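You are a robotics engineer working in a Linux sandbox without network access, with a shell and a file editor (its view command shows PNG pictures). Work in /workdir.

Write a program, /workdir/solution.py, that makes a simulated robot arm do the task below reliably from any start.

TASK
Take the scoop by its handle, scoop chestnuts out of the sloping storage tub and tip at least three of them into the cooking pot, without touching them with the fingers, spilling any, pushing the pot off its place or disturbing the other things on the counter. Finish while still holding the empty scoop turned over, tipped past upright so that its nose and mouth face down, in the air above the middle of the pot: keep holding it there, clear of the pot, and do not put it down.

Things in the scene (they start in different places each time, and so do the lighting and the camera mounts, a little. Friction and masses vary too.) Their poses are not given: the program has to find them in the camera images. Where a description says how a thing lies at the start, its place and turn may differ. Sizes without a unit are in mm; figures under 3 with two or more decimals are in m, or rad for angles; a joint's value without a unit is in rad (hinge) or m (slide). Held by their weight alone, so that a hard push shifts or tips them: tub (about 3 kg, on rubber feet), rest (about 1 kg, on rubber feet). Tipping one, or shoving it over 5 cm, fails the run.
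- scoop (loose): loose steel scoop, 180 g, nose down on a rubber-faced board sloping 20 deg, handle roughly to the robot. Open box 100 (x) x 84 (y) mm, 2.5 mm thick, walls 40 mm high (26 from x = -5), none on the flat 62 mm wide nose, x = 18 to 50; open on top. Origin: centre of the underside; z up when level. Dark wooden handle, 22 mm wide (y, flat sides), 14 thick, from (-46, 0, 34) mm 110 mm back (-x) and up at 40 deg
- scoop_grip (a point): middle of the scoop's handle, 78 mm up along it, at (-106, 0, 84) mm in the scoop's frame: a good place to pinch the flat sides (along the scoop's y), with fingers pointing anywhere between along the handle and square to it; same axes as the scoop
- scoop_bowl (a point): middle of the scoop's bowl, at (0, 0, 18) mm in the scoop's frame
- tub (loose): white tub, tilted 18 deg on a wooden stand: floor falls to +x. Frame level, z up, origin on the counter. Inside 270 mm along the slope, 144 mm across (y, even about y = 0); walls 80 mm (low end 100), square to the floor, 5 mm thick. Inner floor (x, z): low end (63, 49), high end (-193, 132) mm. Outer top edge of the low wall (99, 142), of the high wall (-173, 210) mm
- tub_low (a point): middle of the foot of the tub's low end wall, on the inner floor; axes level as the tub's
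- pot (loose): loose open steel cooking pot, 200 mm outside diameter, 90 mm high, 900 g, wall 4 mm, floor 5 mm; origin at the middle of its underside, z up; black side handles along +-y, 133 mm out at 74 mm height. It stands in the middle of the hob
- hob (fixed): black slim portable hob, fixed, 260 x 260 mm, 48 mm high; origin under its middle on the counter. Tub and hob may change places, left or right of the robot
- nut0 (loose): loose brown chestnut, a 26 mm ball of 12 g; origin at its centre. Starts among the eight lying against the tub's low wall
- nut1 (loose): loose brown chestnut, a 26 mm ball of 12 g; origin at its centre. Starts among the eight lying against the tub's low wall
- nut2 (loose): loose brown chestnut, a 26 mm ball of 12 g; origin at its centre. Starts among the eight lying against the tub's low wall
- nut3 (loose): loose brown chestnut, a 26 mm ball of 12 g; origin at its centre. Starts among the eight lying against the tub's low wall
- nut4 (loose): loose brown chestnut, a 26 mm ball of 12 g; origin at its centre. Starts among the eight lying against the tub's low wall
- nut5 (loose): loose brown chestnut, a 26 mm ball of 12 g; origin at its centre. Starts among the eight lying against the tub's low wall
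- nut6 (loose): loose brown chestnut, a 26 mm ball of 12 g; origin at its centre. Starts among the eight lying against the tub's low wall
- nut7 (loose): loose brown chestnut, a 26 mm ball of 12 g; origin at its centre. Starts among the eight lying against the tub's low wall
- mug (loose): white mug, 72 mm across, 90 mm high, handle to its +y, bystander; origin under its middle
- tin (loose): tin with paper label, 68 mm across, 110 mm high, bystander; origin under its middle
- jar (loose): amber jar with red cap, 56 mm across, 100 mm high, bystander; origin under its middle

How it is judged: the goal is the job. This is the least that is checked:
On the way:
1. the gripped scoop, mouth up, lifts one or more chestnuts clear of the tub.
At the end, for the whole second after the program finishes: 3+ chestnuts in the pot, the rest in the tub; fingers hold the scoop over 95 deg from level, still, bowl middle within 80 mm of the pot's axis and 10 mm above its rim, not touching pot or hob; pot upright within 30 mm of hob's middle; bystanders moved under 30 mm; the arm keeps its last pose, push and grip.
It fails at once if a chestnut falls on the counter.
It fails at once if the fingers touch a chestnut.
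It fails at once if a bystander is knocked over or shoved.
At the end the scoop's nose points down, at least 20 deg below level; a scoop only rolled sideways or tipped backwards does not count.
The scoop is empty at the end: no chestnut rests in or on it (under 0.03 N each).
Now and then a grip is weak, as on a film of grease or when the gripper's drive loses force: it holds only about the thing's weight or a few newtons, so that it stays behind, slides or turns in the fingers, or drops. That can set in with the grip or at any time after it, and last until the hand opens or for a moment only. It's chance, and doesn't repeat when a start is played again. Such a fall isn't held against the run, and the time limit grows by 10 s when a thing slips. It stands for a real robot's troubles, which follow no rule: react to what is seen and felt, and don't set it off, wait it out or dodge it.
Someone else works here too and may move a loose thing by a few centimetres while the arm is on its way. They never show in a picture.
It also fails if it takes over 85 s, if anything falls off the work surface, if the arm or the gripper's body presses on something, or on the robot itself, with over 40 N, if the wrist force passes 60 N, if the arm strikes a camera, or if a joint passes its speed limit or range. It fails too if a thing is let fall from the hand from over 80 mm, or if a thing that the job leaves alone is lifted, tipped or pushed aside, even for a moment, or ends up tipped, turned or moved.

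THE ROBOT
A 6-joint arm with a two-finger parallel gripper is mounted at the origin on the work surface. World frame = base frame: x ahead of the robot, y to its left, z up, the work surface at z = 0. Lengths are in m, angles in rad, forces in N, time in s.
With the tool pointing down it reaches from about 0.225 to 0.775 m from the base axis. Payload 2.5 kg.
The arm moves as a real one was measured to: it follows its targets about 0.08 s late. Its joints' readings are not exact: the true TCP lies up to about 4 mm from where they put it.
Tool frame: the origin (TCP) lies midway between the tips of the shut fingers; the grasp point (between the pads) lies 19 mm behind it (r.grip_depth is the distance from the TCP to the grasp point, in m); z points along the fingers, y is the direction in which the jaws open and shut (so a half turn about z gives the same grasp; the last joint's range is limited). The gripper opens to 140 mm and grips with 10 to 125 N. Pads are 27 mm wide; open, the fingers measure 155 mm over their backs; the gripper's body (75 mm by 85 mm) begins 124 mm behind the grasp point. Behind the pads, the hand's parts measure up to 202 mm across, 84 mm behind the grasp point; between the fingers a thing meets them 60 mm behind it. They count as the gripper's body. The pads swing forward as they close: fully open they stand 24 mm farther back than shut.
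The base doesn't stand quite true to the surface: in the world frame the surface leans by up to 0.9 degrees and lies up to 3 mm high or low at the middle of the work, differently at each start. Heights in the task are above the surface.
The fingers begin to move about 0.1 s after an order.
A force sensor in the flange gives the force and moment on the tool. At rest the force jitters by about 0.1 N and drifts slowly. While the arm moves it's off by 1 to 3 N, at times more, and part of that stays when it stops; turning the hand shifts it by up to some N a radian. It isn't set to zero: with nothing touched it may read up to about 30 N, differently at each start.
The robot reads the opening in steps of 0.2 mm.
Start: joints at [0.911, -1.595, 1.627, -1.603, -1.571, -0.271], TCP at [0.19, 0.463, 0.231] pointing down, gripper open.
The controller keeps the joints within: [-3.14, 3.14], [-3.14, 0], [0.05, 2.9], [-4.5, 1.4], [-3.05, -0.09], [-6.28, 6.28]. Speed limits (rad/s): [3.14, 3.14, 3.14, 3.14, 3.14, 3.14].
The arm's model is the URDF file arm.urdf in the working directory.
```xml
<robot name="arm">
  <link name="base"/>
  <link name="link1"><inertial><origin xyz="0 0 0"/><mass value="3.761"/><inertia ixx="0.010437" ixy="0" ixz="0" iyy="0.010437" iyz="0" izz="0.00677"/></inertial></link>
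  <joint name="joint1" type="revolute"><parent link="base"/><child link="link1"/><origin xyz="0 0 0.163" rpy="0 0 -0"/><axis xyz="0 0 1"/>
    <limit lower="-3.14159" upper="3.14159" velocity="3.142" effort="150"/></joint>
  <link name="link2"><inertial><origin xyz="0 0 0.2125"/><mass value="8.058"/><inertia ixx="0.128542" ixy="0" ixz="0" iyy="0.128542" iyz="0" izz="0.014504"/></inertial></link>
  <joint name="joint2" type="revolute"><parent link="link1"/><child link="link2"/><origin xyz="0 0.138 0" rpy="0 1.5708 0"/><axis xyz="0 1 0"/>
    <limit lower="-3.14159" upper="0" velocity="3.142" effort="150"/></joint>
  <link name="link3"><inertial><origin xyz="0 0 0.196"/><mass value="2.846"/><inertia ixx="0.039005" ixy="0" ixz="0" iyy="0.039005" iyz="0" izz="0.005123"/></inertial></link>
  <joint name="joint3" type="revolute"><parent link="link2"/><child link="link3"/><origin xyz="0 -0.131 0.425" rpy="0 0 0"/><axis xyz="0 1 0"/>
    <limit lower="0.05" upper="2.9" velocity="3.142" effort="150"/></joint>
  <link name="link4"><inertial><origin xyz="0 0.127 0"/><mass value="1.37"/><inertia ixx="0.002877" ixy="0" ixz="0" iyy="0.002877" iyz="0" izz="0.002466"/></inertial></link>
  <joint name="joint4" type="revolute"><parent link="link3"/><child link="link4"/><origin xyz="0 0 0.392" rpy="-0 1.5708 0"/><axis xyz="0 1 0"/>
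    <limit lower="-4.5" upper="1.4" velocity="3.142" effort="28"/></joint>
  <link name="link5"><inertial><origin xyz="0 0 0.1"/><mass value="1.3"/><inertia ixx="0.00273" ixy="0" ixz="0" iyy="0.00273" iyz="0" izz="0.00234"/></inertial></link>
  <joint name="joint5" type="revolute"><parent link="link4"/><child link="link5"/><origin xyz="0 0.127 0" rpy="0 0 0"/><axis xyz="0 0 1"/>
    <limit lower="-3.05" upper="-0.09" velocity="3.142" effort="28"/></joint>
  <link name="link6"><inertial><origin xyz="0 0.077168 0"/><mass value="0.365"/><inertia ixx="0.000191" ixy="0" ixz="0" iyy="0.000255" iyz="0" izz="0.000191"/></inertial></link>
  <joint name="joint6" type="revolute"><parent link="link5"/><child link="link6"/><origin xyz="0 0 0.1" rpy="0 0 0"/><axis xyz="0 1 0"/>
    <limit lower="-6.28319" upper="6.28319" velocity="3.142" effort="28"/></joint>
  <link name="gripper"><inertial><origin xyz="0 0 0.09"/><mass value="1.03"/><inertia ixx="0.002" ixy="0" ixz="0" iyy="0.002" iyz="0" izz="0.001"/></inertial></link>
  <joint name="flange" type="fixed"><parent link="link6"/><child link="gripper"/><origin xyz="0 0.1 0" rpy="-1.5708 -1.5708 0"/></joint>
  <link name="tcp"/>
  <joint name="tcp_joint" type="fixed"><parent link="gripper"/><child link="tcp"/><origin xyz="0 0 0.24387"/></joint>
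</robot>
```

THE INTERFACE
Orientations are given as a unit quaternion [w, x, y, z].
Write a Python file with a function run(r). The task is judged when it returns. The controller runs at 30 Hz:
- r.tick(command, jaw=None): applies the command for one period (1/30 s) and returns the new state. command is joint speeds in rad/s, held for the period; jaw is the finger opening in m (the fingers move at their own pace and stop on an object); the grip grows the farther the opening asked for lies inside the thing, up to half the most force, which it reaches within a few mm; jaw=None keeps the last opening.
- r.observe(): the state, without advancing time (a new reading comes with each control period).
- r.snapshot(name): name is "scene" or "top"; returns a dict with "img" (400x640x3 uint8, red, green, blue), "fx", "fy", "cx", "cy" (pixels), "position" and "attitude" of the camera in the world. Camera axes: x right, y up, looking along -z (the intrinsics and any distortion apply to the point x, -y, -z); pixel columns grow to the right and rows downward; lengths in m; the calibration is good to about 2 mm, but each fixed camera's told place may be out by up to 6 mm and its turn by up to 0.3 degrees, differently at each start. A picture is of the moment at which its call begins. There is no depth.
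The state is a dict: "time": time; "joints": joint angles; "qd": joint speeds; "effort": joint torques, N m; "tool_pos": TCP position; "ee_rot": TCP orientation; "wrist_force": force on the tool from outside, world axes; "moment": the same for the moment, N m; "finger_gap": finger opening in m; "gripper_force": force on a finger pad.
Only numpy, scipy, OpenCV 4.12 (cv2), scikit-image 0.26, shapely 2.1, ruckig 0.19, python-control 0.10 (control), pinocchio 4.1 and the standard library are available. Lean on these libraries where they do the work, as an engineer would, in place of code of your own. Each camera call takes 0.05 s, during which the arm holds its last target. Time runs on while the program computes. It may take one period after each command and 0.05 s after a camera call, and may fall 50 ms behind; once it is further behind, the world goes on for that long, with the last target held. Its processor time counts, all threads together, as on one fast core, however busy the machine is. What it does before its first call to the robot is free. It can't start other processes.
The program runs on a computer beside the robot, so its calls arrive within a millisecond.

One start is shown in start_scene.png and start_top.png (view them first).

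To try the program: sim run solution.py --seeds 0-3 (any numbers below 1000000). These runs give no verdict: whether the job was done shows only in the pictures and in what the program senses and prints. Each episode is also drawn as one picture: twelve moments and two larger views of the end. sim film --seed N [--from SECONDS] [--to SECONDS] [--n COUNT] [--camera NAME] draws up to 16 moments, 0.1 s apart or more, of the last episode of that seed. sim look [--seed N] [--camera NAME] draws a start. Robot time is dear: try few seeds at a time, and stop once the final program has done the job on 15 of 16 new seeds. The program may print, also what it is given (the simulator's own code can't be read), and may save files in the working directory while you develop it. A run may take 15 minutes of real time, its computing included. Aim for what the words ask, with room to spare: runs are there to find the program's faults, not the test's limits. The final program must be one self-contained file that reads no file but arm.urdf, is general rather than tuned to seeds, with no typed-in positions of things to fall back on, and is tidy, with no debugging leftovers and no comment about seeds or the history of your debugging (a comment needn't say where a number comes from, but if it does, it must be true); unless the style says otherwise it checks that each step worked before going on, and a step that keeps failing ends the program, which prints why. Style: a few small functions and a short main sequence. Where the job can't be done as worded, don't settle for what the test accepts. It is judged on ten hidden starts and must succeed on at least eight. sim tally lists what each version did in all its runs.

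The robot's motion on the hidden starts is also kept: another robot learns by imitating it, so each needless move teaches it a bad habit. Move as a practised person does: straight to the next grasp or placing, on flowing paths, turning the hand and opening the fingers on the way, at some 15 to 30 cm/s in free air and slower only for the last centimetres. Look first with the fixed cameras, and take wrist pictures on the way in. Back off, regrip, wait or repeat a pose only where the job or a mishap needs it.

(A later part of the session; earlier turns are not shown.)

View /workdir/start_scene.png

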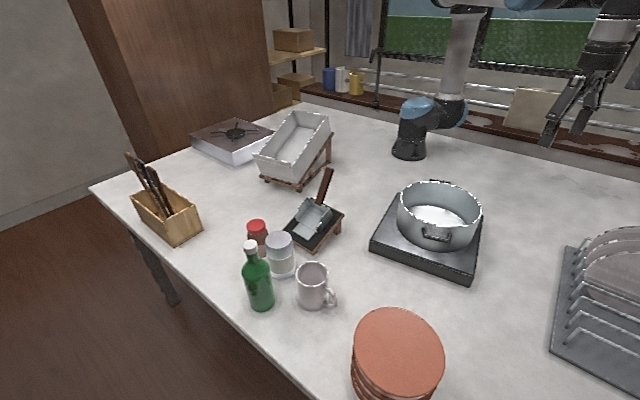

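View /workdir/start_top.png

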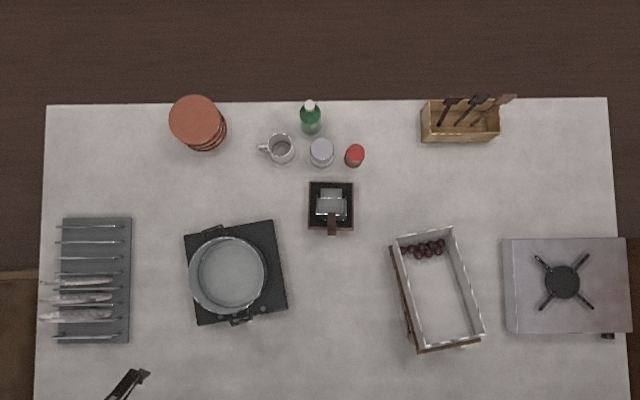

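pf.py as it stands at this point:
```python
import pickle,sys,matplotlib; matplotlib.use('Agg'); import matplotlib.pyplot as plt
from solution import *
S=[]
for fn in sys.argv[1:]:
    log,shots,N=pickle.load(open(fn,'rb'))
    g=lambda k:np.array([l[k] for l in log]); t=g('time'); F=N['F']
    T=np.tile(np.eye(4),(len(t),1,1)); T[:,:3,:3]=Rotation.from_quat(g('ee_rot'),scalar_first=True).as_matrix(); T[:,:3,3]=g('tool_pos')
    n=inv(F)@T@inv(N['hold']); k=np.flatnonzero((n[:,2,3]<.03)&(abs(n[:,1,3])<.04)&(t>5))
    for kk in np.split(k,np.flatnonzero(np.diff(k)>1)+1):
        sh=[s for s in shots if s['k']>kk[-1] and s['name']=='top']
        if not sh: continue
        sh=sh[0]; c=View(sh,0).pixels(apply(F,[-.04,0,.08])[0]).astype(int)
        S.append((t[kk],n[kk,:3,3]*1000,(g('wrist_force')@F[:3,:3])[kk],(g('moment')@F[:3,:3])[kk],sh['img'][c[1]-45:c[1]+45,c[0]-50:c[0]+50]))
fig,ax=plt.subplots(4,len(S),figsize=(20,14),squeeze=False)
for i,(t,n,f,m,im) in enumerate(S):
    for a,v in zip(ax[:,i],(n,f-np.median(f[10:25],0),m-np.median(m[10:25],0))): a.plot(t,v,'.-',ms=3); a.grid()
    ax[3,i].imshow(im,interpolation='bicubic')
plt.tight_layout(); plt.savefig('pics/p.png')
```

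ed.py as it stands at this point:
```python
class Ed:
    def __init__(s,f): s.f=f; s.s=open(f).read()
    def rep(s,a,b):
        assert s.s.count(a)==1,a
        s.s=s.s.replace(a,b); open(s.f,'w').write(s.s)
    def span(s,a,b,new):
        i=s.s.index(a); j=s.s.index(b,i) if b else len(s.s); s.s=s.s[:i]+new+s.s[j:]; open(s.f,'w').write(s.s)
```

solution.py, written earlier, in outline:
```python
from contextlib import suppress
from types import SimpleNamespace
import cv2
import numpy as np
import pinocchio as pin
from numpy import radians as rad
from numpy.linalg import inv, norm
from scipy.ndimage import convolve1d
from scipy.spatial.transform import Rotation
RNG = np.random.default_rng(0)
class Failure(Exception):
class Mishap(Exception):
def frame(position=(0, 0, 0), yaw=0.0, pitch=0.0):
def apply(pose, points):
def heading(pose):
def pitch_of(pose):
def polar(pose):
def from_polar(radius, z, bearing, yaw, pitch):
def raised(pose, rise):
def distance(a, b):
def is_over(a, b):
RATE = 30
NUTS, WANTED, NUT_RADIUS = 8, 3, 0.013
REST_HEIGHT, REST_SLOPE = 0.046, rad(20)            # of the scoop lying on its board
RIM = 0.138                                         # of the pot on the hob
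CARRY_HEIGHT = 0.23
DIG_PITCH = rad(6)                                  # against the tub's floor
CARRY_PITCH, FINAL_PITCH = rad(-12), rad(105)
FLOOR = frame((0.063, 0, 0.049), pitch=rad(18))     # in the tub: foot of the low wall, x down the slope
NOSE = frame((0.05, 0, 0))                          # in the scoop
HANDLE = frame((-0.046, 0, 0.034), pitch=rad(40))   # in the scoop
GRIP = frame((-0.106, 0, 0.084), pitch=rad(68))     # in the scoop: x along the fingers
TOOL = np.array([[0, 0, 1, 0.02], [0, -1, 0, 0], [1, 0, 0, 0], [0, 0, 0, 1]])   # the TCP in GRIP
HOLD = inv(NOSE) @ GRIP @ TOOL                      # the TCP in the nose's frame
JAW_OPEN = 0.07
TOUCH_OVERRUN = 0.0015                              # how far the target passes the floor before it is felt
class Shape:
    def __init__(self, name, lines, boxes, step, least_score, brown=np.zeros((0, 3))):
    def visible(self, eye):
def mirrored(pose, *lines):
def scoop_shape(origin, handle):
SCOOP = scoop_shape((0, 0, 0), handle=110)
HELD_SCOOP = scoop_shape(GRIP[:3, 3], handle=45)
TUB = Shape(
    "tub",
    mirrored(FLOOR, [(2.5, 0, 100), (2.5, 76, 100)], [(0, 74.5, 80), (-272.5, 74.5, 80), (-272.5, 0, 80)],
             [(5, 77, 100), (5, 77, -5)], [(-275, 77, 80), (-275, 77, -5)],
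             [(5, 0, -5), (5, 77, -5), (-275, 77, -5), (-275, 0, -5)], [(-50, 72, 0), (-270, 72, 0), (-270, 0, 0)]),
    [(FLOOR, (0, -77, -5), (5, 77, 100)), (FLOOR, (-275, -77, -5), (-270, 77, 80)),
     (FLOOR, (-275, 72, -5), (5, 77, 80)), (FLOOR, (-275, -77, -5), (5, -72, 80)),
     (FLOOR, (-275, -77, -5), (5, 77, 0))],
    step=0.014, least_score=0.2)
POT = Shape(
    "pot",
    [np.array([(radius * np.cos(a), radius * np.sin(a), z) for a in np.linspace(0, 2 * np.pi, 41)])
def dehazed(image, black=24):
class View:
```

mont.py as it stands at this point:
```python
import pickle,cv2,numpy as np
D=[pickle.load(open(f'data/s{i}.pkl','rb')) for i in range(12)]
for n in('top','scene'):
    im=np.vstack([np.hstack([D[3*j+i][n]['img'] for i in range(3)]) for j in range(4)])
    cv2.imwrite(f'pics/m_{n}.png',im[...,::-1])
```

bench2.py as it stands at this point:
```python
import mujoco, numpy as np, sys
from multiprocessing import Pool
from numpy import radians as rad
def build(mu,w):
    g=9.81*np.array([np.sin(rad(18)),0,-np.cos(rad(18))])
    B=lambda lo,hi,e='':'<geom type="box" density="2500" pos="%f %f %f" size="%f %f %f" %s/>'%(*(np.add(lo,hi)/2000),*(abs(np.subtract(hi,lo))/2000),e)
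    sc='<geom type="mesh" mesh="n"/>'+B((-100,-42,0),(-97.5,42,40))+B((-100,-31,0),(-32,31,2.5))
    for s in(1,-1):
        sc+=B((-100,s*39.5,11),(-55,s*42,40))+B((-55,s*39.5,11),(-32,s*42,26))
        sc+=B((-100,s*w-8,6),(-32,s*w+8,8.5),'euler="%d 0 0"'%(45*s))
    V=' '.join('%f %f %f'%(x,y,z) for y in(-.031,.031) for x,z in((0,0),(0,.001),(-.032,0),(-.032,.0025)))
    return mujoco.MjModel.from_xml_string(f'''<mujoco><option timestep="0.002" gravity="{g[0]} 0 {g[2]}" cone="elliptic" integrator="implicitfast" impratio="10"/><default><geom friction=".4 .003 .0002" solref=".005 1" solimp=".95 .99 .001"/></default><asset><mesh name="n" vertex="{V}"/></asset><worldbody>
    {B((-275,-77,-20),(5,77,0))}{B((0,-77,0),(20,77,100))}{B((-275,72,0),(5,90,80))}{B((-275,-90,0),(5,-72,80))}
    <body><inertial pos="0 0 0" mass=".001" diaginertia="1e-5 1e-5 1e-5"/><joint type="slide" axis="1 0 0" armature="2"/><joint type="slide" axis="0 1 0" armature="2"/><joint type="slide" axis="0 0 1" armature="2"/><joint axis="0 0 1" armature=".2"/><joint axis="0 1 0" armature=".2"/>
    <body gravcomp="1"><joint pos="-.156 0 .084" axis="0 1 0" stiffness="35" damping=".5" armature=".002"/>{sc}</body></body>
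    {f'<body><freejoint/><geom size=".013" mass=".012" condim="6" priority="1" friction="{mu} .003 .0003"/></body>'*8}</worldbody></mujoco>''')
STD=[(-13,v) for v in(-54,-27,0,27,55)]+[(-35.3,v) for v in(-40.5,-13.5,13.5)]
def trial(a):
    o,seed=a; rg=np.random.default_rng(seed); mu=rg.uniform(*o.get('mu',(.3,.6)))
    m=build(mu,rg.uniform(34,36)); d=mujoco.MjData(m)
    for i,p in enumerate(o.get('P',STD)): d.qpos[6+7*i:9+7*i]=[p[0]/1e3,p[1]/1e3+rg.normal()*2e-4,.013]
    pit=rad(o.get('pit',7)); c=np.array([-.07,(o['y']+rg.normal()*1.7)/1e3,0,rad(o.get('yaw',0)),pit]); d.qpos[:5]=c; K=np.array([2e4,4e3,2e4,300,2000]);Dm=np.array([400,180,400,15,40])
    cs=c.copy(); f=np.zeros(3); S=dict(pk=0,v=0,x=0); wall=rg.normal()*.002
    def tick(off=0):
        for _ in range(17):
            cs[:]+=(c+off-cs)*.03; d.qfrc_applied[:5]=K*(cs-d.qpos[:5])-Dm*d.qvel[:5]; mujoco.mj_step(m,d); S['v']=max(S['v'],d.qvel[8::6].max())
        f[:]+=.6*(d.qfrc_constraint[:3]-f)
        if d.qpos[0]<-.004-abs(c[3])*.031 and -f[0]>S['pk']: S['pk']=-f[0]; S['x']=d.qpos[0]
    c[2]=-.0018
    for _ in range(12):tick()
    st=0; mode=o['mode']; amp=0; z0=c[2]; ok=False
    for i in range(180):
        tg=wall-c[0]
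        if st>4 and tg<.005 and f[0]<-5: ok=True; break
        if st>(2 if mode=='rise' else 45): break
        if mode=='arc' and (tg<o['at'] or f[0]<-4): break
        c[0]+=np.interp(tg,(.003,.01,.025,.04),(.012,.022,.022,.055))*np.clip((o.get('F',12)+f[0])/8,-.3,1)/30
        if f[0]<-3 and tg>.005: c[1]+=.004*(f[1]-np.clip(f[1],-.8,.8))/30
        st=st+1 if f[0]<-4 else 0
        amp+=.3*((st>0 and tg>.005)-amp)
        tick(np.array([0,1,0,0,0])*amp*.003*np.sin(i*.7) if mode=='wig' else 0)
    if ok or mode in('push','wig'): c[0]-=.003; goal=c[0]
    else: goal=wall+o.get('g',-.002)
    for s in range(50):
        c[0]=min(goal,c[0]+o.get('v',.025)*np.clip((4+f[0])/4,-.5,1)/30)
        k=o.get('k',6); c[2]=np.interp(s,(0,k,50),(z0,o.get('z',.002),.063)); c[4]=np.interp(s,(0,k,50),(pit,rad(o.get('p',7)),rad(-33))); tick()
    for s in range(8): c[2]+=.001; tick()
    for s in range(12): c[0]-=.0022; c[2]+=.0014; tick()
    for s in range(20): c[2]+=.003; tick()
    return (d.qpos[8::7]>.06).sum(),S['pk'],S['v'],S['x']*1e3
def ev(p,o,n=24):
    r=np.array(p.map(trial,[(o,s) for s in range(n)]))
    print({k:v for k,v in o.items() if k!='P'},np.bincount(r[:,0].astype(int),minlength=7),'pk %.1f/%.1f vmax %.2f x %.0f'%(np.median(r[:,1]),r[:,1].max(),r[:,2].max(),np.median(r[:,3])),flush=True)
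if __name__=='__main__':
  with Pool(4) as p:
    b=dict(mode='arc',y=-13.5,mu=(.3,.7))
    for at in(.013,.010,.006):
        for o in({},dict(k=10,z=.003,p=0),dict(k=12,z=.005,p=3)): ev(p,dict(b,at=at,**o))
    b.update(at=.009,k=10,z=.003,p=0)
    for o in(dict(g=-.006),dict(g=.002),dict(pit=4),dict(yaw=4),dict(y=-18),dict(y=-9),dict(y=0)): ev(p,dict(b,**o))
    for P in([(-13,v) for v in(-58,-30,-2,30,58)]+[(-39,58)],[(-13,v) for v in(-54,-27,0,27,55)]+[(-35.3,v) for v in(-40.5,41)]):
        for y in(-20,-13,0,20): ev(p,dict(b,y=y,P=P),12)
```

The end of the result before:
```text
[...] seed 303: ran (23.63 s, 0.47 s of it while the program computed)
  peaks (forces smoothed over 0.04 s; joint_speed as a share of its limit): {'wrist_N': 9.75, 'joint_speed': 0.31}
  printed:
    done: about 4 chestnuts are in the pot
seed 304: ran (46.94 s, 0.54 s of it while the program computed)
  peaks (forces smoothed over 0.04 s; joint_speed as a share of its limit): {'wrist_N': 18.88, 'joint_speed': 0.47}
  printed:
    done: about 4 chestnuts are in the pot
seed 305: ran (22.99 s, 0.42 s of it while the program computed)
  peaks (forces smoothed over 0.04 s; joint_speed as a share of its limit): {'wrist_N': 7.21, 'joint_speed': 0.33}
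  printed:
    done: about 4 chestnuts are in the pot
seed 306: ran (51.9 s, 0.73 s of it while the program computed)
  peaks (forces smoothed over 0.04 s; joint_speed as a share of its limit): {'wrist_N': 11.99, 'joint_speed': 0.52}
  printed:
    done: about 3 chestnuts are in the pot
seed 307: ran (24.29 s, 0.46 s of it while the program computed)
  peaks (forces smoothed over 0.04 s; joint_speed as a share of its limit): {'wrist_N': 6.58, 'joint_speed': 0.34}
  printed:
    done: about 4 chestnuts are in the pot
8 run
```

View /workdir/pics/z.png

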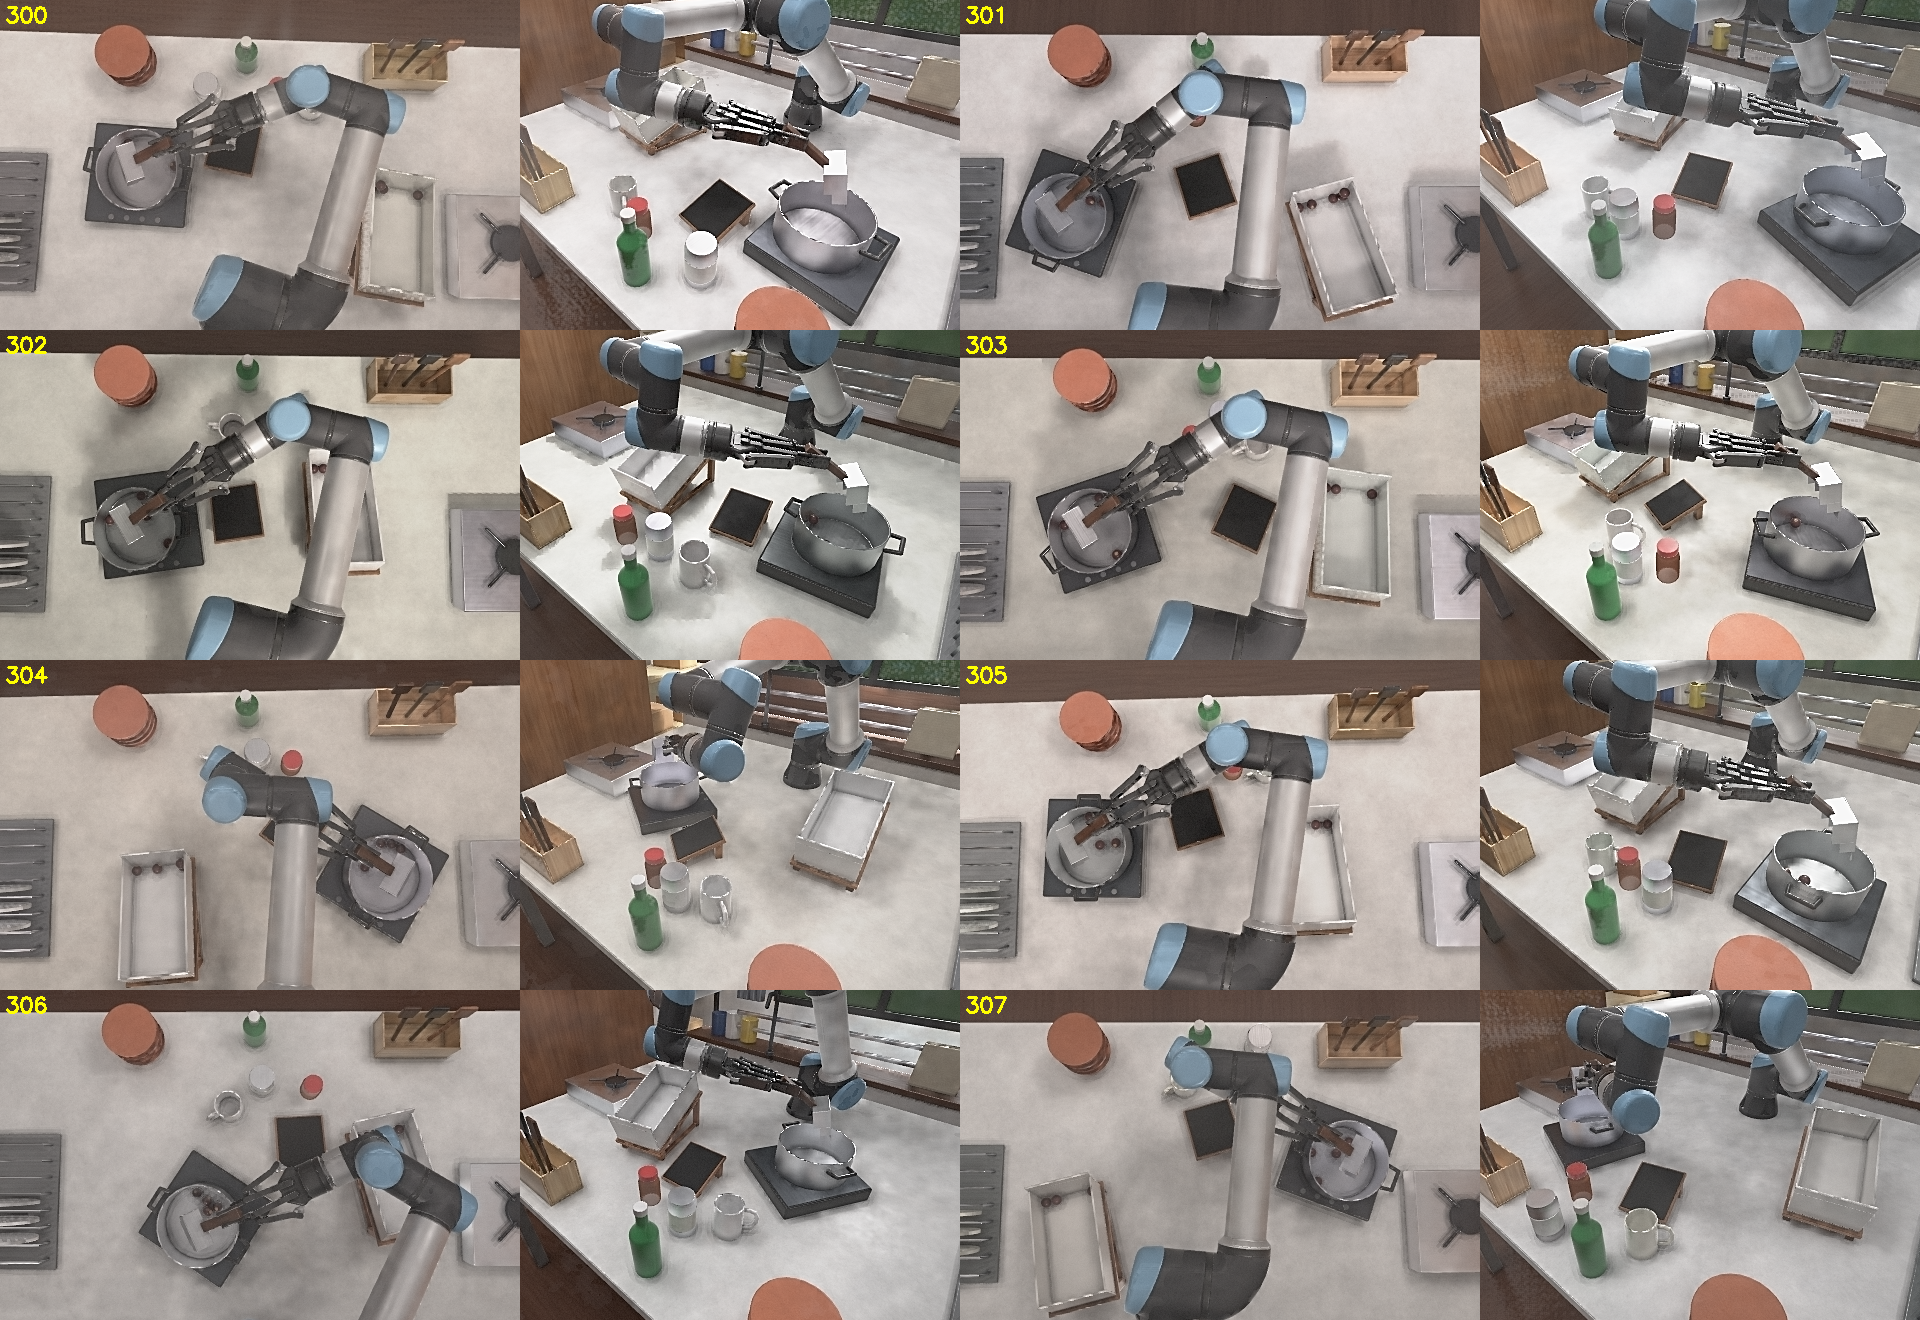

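```bash
cd /workdir; b=$(sim film --seed 301 --from 4 --to 34 --n 16 | awk '{print $2}'); cp $b pics/b.png; mkdir -p g; mv data/r_* g/; cat solution.py wrap.py > dev.py; for s in 301 304 306; do sim run dev.py --seeds $s | grep -vE "locate pot|drawn"; done; cp data/r_* g/; python pf.py data/r_*
```

View /workdir/pics/b.png

View /workdir/pics/p.png

```text
seed 301: ran (23.92 s, 0.55 s of it while the program computed)
  peaks (forces smoothed over 0.04 s; joint_speed as a share of its limit): {'wrist_N': 9.24, 'joint_speed': 0.43}
  printed:
    0.0 locate tub [ 459.  -266.6   -2.4] y15.5 p-0.0 0.44
    3.8 locate scoop [559.9  35.3  45.4] y17.9 p19.9 0.51
    5.9 see_held_scoop [ 2.2 -3.5  3.3] y-0.0 p2.5 0.66 0.66
    5.9 locate tub [ 460.  -266.5   -2.4] y15.9 p-0.0 0.42
    5.9 count_nuts 0 0.00
    8.9 locate tub [ 458.1 -268.2   -2.4] y15.0 p-0.0 0.37
    8.9 see_held_scoop [ 1.4 -2.   1.4] y-0.0 p2.3 0.55 0.55
    8.9 choose_lane [-62.   1. -18.]
    10.7 touch_floor [-62.  -18.    2.7] y0.0 p6.0
    12.8 slide_under [  3.1 -17.    2.7] y0.0 p6.0
    15.7 see_held_scoop [ 2.1 -2.3 -1.7] y-0.0 p0.2 0.55 0.55
    15.7 count_nuts 3 3.68
    22.5 see_held_scoop [-3.2 -1.2 -1.1] y-0.0 p2.9 0.51 0.51
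    22.5 count_nuts 3 2.91
    done: about 3 chestnuts are in the pot
    data/r_0.54060.pkl q [-0.12 -0.73  0.77 -0.22 -0.78  0.12]
1 run
seed 304: ran (38.97 s, 0.67 s of it while the program computed)
  peaks (forces smoothed over 0.04 s; joint_speed as a share of its limit): {'wrist_N': 17.36, 'joint_speed': 0.43}
  printed:
    0.0 locate tub [436.3 277.6  -2.4] y4.7 p-0.0 0.49
    4.3 locate scoop [589.8 -71.7  46.2] y-39.1 p20.0 0.46
    6.4 see_held_scoop [ 0.9 -0.1 -0.7] y-0.0 p0.1 0.46 0.46
    6.4 locate tub [436.3 276.   -2.4] y5.7 p-0.0 0.48
    6.4 count_nuts 0 0.00
    9.6 locate tub [435.8 276.5  -2.4] y5.4 p-0.0 0.42
    9.6 see_held_scoop [ 1.6  1.7 -7. ] y0.0 p-1.8 0.50 0.50
    9.6 choose_lane [-65.   2. -20.]
    11.6 touch_floor [-65.  -20.   -0.2] y-0.0 p6.0
    12.8 slide_under [-15.9 -20.3  -0.2] y-0.0 p6.0
    15.7 see_held_scoop [-10.1   1.  -15.3] y-0.0 p3.9 0.60 0.60
    15.7 count_nuts 1 1.03
    24.2 locate tub [435.9 276.6  -2.4] y5.4 p-0.0 0.43
    24.2 see_held_scoop [ 1.5  0.7 -3.5] y0.0 p-1.0 0.52 0.52
    24.2 choose_lane [-61.   7.  22.]
    26.2 touch_floor [-61.   22.   -0.3] y-0.0 p6.0
    28.0 slide_under [ 2.4 21.7 -0.3] y-0.0 p6.0
    30.9 see_held_scoop [-16.1   1.1 -22.5] y0.0 p5.5 0.43 0.57
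    30.9 count_nuts 2 1.96
    37.5 see_held_scoop [-11.   -2.5   6.3] y0.0 p0.1 0.42 0.43
    37.5 count_nuts 3 2.82
    done: about 3 chestnuts are in the pot
    data/r_0.54765.pkl q [-0.09 -0.95  1.12 -0.64 -2.64 -0.42]
1 run
seed 306: ran (36.85 s, 0.62 s of it while the program computed)
  peaks (forces smoothed over 0.04 s; joint_speed as a share of its limit): {'wrist_N': 12.87, 'joint_speed': 0.49}
  printed:
    0.0 locate tub [ 572.1 -288.7   -6.5] y12.4 p-0.0 0.44
    4.3 locate scoop [611.8 -79.6  46.1] y4.1 p20.0 0.52
    6.4 see_held_scoop [-0.1 -0.4  1.9] y0.0 p1.9 0.54 0.54
    6.4 locate tub [ 572.1 -289.3   -6.5] y12.5 p-0.0 0.43
    6.4 count_nuts 0 0.00
    9.0 locate tub [ 569.6 -289.5   -6.5] y11.4 p-0.0 0.37
    9.0 see_held_scoop [-1.7  0.4  1.2] y-0.0 p0.9 0.46 0.46
    9.0 choose_lane [-65.   1. -14.]
    10.7 touch_floor [-65.  -14.    3.8] y0.0 p6.0
    11.9 slide_under [-16.3 -12.6   3.8] y0.0 p6.0
    14.8 see_held_scoop [-2.8 -1.5 -0.9] y0.0 p0.4 0.56 0.56
    14.8 count_nuts 1 0.84
    22.9 locate tub [ 569.6 -289.9   -6.5] y11.1 p-0.0 0.37
    22.9 see_held_scoop [-3.7 -0.5 -1. ] y-0.0 p2.3 0.44 0.44
    22.9 choose_lane [-43.   6. -22.]
    24.7 touch_floor [-43.  -22.    4.5] y0.0 p6.0
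    26.2 slide_under [  2.1 -20.5   4.5] y0.0 p6.0
    29.1 see_held_scoop [-7.6 -1.2 -5.8] y-0.0 p2.7 0.57 0.57
    29.1 count_nuts 2 2.37
    35.4 see_held_scoop [-5.8  0.7 -3.3] y-0.0 p3.9 0.53 0.55
    35.4 count_nuts 0 0.54
    done: about 3 chestnuts are in the pot
    data/r_0.55113.pkl q [-0.55 -1.09  1.38 -0.43 -0.99  0.08]
1 run
```

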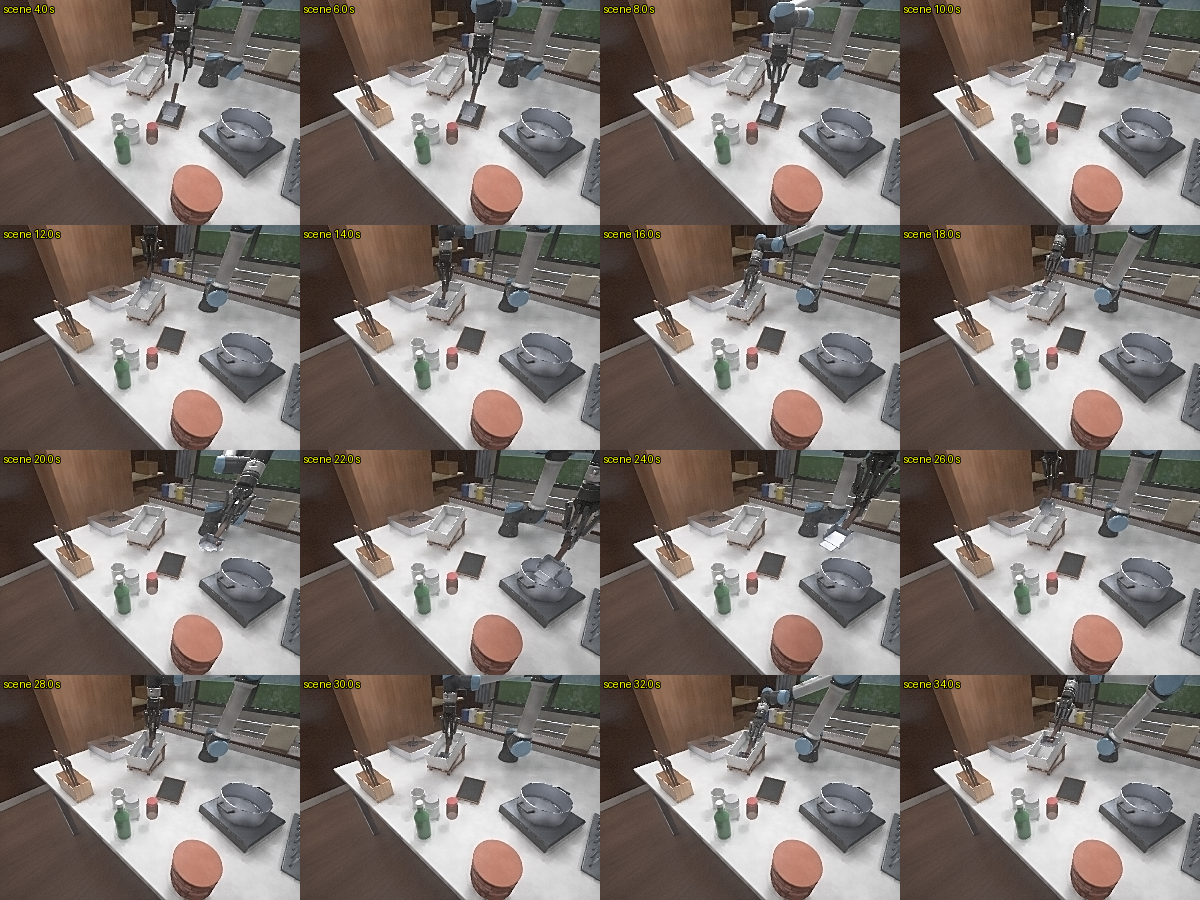

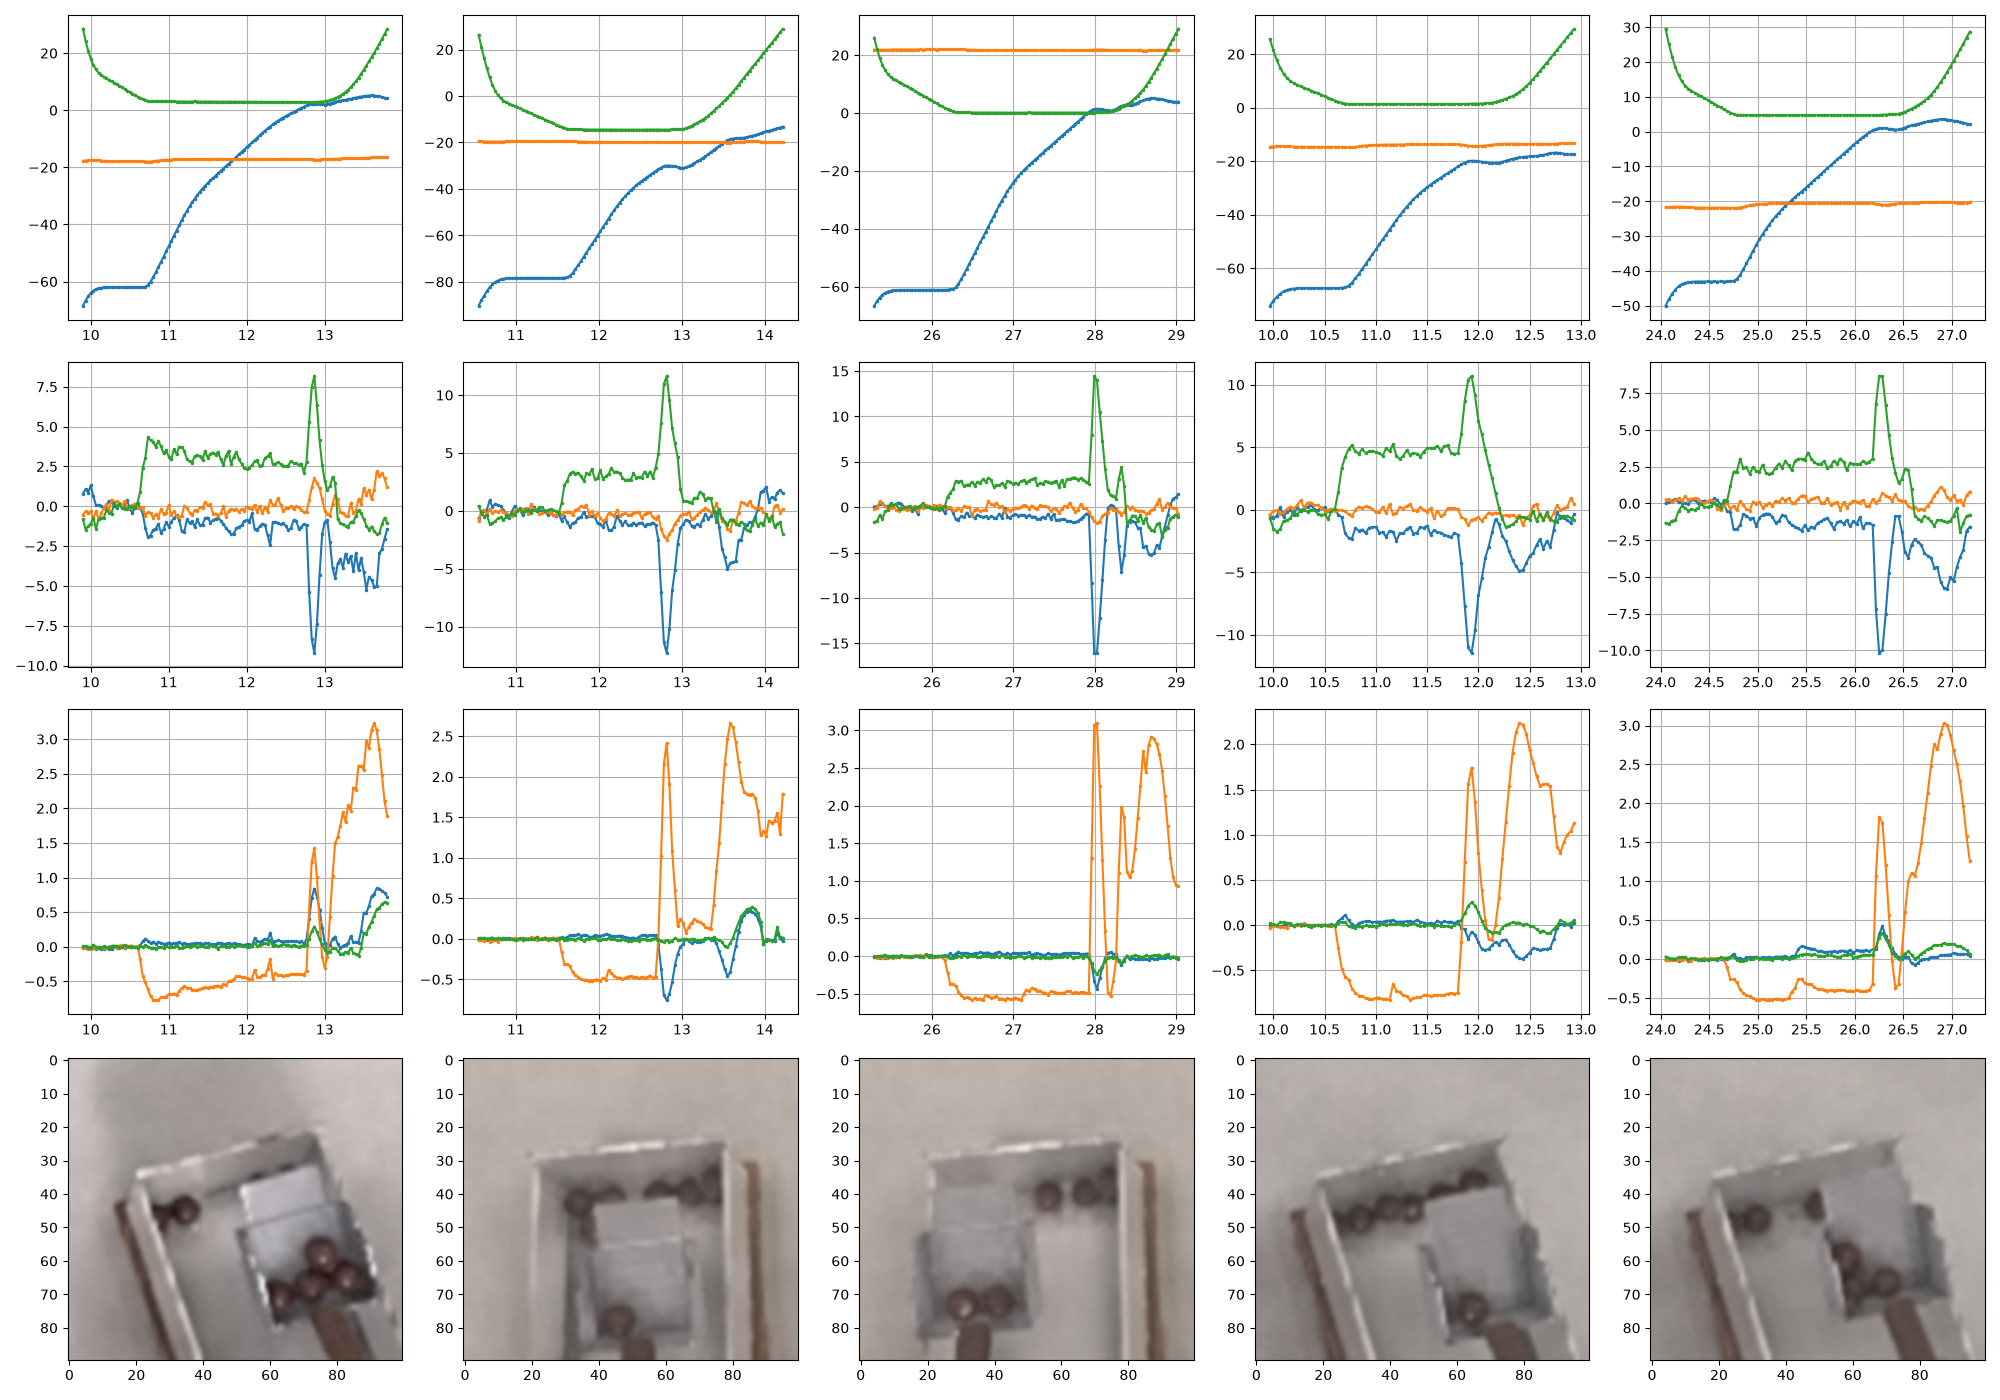

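```bash
cd /workdir; cat > probe.py <<'E'

_su=slide_under
def slide_under(arm,floor,free,wall,lane):
    arm.r.snapshot('top'); o=arm.step; n=[0]
    def st(p):
        o(p); n[0]+=1
        if n[0] in(14,24): arm.r.snapshot('top')
    arm.step=st; _su(arm,floor,free,wall,lane); arm.r.snapshot('top'); print('to go',wall-(inv(floor)@arm.nose())[0,3]); raise Failure('probe')
E
rm data/r_*; cat solution.py probe.py wrap.py > dev.py; for s in 304 306 201; do sim run dev.py --seeds $s | grep -E "seed|lane|touch|to go|mishap"; done; mkdir -p h; cp data/r_* h/; cat > tp.py <<'E'
from solution import *
import pickle,glob,matplotlib; matplotlib.use('Agg'); import matplotlib.pyplot as plt
np.set_printoptions(suppress=True,precision=1)
fig,ax=plt.subplots(3,4,figsize=(19,16))
for row,f in zip(ax,sorted(glob.glob('h/*'))):
    log,shots,N=pickle.load(open(f,'rb')); F=N['F']; eye=N['held'][-1][3][0]
    for a,s in zip(row,shots[-4:]):
        v=View(s,eye-s['position']); l=log[s['k']-1]; T=np.eye(4); T[:3,:3]=Rotation.from_quat(l['ee_rot'],scalar_first=True).as_matrix(); T[:3,3]=l['tool_pos']; n=inv(F)@T@inv(N['hold'])
        p,sc=fit([v],HELD_SCOOP,F@n@inv(NOSE)@frame(GRIP[:3,3]),(2.5,2.5,0),(0,0,0)); m=inv(F)@p@frame(-GRIP[:3,3])@NOSE
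        print(f,n[:3,3]*1e3,(m-n)[:3,3]*1e3,'%.2f'%sc)
        a.imshow(v.over_floor(s['img'],F,np.arange(15,-150,-.5),np.arange(80,-80,-.5)),extent=(80,-80,-150,15)); x,y=n[:2,3]*1e3
        a.plot(y+np.array([42,42,31,31,-31,-31,-42,-42]),x+np.array([-80,-32,-32,0,0,-32,-32,-80]),'g',lw=.8); a.set_title(f)
plt.tight_layout(); plt.savefig('pics/p.png')
E
python tp.py
```

View /workdir/pics/p.png

```text
seed 304: ran (14.36 s, 0.46 s of it while the program computed)
    9.7 choose_lane [-65.   2. -20.]
    11.7 touch_floor [-65.  -20.   -0.8] y-0.0 p6.0
    to go 0.016701347556789342
seed 304 drawn, picture: /workdir/pics/film_68_304.png
seed 306: ran (13.82 s, 0.45 s of it while the program computed)
    9.0 choose_lane [-65.   1. -14.]
    10.7 touch_floor [-65.  -14.    4.4] y0.0 p6.0
    to go 0.004906909998077352
seed 306 drawn, picture: /workdir/pics/film_69_306.png
seed 201: ran (14.88 s, 0.42 s of it while the program computed)
    9.1 choose_lane [-70.  -6. -17.]
    11.7 touch_floor [-70.  -17.  -10.6] y-0.0 p6.0
    to go 0.005514680810285251
seed 201 drawn, picture: /workdir/pics/film_70_201.png
h/r_0.53508.pkl [-69.9 -17.   -9.4] [1.4 0.8 0.5] 0.64
h/r_0.53508.pkl [-48.1 -15.1  -9.9] [2.2 1.2 0.7] 0.61
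h/r_0.53508.pkl [-32.  -15.1  -9.9] [2.8 0.9 0.9] 0.57
h/r_0.53508.pkl [ -9.5 -15.   -9.8] [ 2.8 -1.2  0.9] 0.54
h/r_0.54765.pkl [-65.  -20.    0.4] [2.7 1.  0.9] 0.60
h/r_0.54765.pkl [-43.2 -20.1  -0.3] [2.3 0.8 0.7] 0.53
h/r_0.54765.pkl [-27.4 -20.2  -0.4] [4.5 0.3 1.5] 0.51
h/r_0.54765.pkl [-16.7 -20.2  -0.4] [2.9 0.6 0.9] 0.52
h/r_0.55113.pkl [-65.  -13.9   5.5] [ 0.8 -0.5  0.2] 0.45
h/r_0.55113.pkl [-43.3 -12.8   4.9] [-0.8 -0.8 -0.3] 0.43
h/r_0.55113.pkl [-28.5 -12.7   4.9] [ 2.8 -0.6  0.9] 0.42
h/r_0.55113.pkl [ -7.5 -12.8   4.9] [-0.8 -1.4 -0.3] 0.43
```

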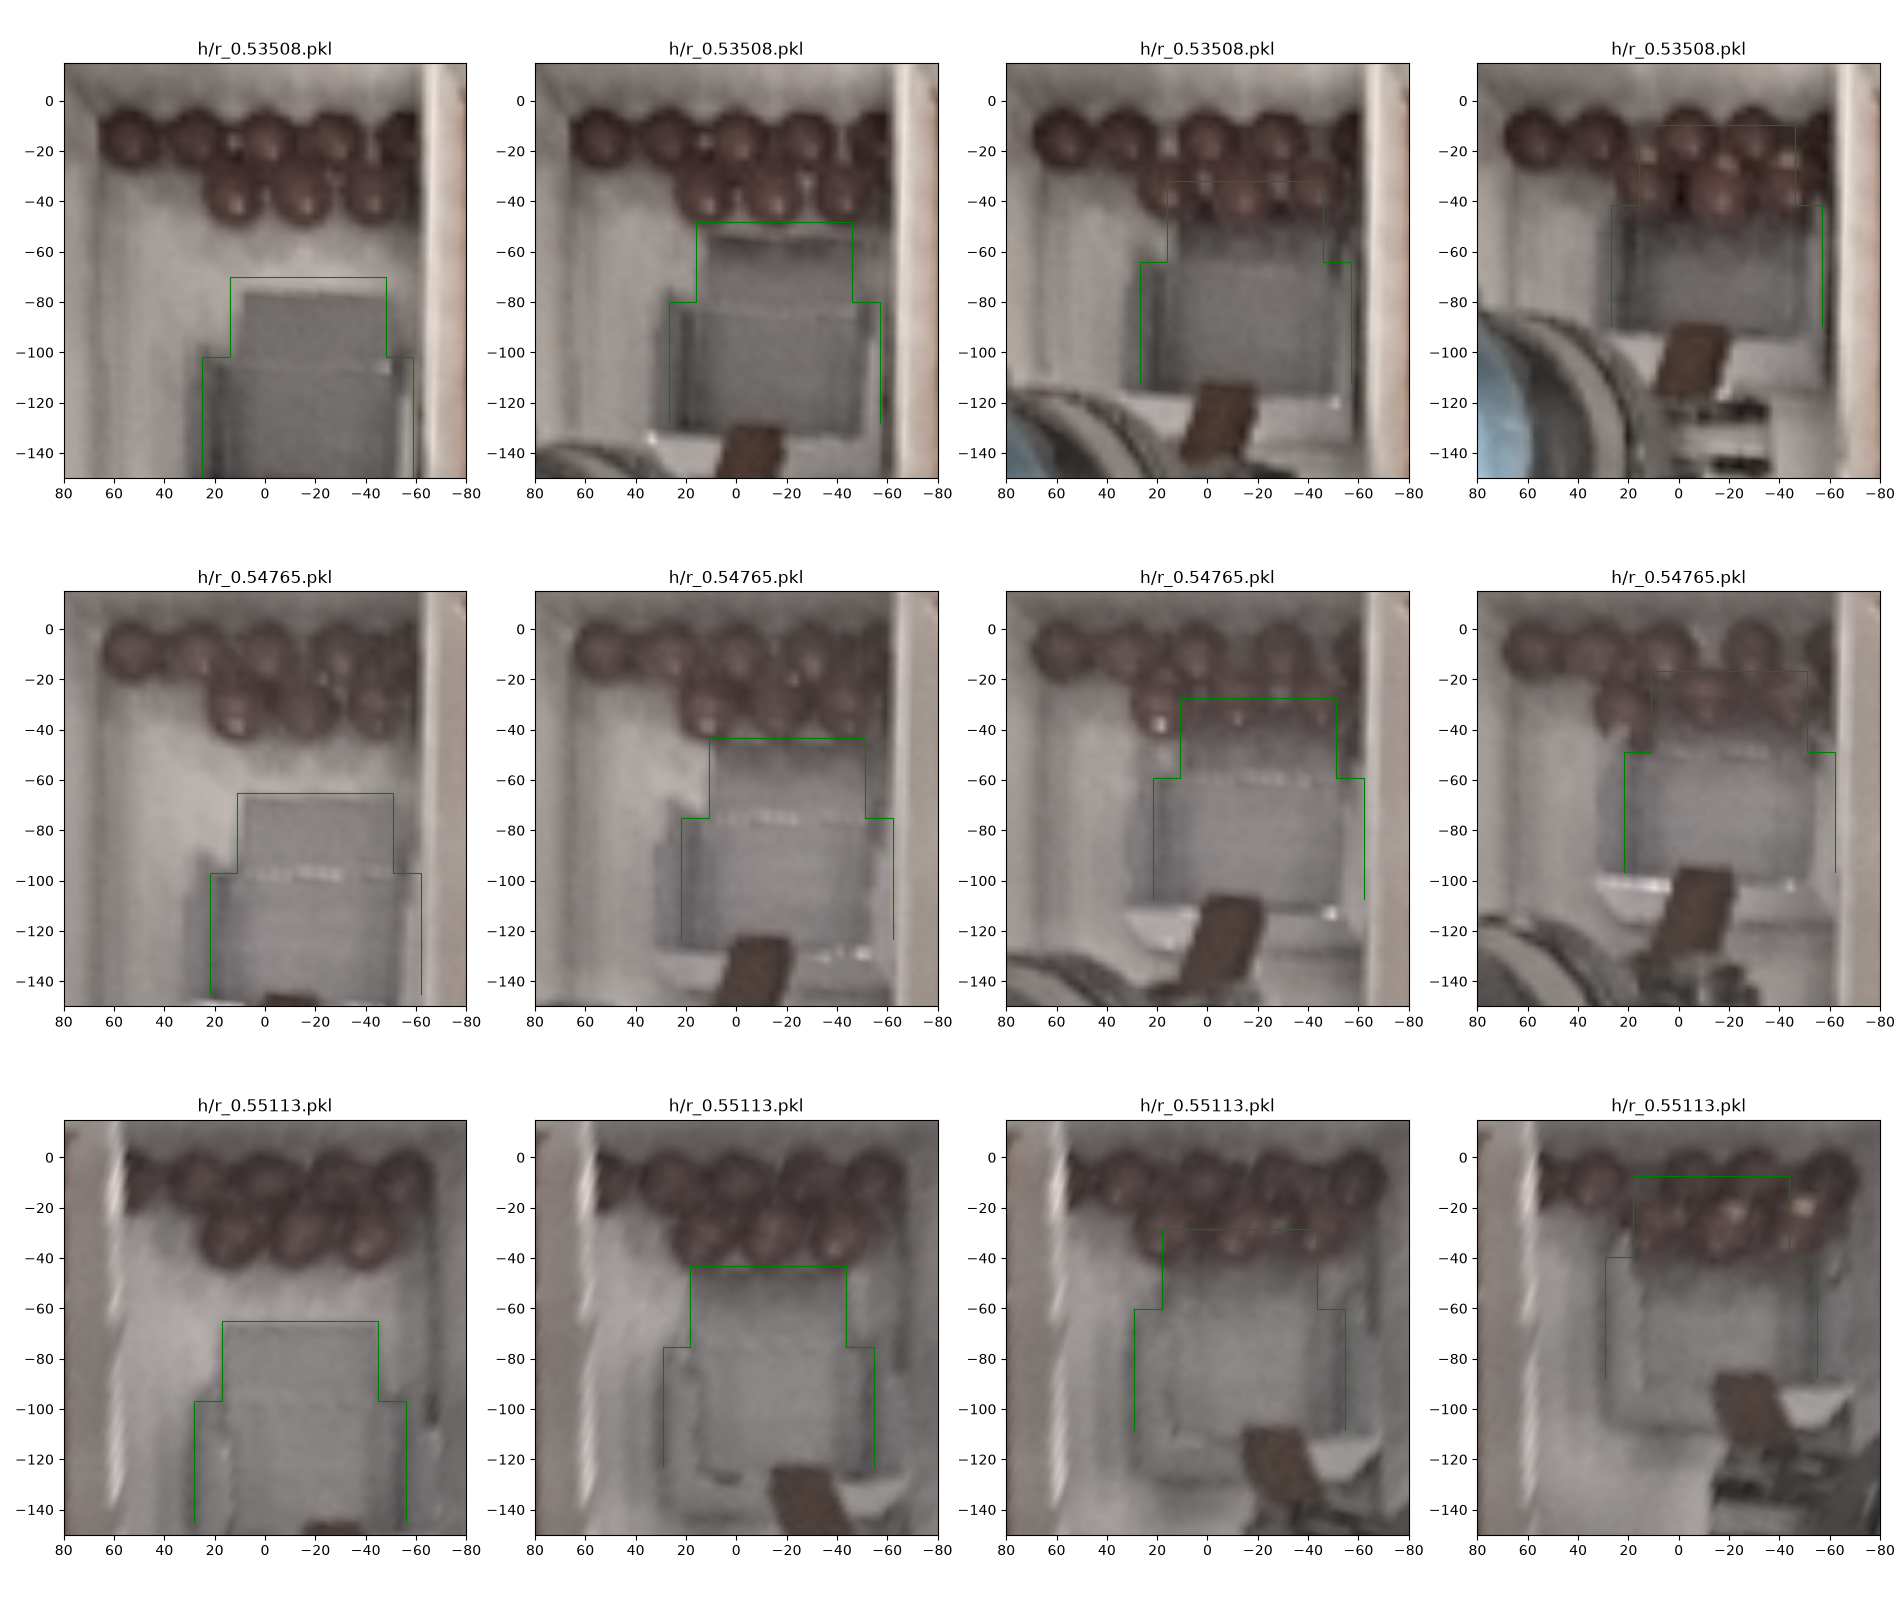

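```bash
cd /workdir; cat > tl2.py <<'E'
from solution import *
import pickle,glob
D=[pickle.load(open(f'data/s{i}.pkl','rb')) for i in range(12)]
for f in sorted(glob.glob('f/*'))+sorted(glob.glob('g/*')):
    sh=pickle.load(open(f,'rb'))[1]; D.append(dict(top=sh[0],scene=sh[1],f=f))
O=[]
for i,d in enumerate(D):
    class R: snapshot=staticmethod(lambda n:d[n])
    c=Cameras(R); S=c.survey(); top=c.look()[0]; xs, ys = np.arange(-75, 11), np.arange(-66, 67)
    r=top.over_floor(top.redness,S.tub@FLOOR,xs,ys); nuts=r>.45*np.percentile(r,92); rows=np.flatnonzero(nuts.sum(1)>14)
    h=ys[np.nonzero(nuts[rows[0]:rows[0]+12])[1]]; h2=ys[np.nonzero(nuts[rows[0]:rows[0]+8])[1]]; dep=nuts[:rows[0]+14].sum(0).astype(float); k=abs(ys-h.mean())<28
    p=dep[k]-np.polyval(np.polyfit(ys[k],dep[k],1),ys[k]); ph=h.mean()+np.angle(np.sum(p*np.exp(2j*np.pi*(ys[k]-h.mean())/27.5)))*27.5/2/np.pi
    o=np.array([h.mean(),np.percentile(h,[2,98]).mean(),np.percentile(h2,[2,98]).mean(),np.percentile(h,98)-37])-ph; O.append(o); print(i,d.get('f',''),'notches %.1f'%ph,o.round(1))
print(np.mean(O,0),np.std(O,0))
E
python tl2.py; python - <<'E'
from ed import Ed
e=Ed('bench2.py'); e.rep("(0,.001),","(0,.002),"); e.rep("rg.normal()*1.7","rg.normal()*.7")
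e.span("    b=dict(mode",None,'''    for y in(-19,-17,-15,-13,-11,-9,-7): ev(p,dict(mode='arc',y=y,mu=(.25,.5),at=-.008,k=12,z=.005,p=3,g=.002,pit=6),32)
''')
E
python bench2.py | cut -c15-26,105-
```

```text
0  notches -14.4 [-0.   0.4  0.4  0.4]
1  notches -11.5 [ 0.  -0.5  0.5 -1.5]
2  notches -12.6 [0.9 1.1 0.7 1.6]
3  notches -17.5 [-1.3 -1.5 -1.  -1.5]
4  notches -17.3 [-1.7 -1.2 -1.2 -0.7]
5  notches -11.1 [-1.  -0.4 -0.4 -0.9]
6  notches -17.2 [-0.6 -0.8 -1.3  0.2]
7  notches -11.3 [ 0.7 -0.7  0.1 -0.7]
8  notches -15.2 [1.1 1.2 0.7 1.2]
9  notches -16.7 [ 0.6  0.3  0.7 -0.3]
10  notches -16.2 [-1.7 -1.8 -1.6 -0.8]
11  notches -8.0 [-0.6 -0.5 -0.5 -0. ]
12 f/r_0.52469.pkl notches -17.4 [ 0.3 -1.  -0.6 -1.6]
13 f/r_0.54924.pkl notches -13.3 [-0.3 -0.4 -0.7  0.3]
14 g/r_0.53508.pkl notches -15.1 [-3.  -2.4 -2.2 -0.9]
15 g/r_0.54060.pkl notches -16.6 [-1.3 -0.9 -0.9 -0.4]
16 g/r_0.54765.pkl notches -16.9 [-2.  -1.1 -1.6  0.9]
17 g/r_0.55113.pkl notches -12.7 [-1.7 -1.8 -1.4 -0.3]
[-0.64619338 -0.65611258 -0.5833348  -0.26944591] [1.10964681 0.92313461 0.87166025 0.89308692]
, 'y': -19, ': 6} [ 2  0  0 15 13  2  0] pk 5.5/11.8 vmax 0.38 x -17
, 'y': -17, ': 6} [ 3  0  0  8  4 17  0] pk 5.0/10.2 vmax 0.33 x -11
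, 'y': -15, ': 6} [ 3  0  0  4  2 23  0] pk 6.3/10.5 vmax 0.28 x -11
, 'y': -13, ': 6} [ 3  0  0  4  4 21  0] pk 5.3/10.6 vmax 0.30 x -11
, 'y': -11, ': 6} [ 3  0  0  6 10 13  0] pk 4.4/10.6 vmax 0.27 x -13
, 'y': -9, ': 6} [ 2  0  0  6 15  9  0] pk 4.6/12.9 vmax 0.26 x -17
, 'y': -7, ': 6} [ 3  0  2 25  2  0  0] pk 7.2/13.2 vmax 0.22 x -18
```

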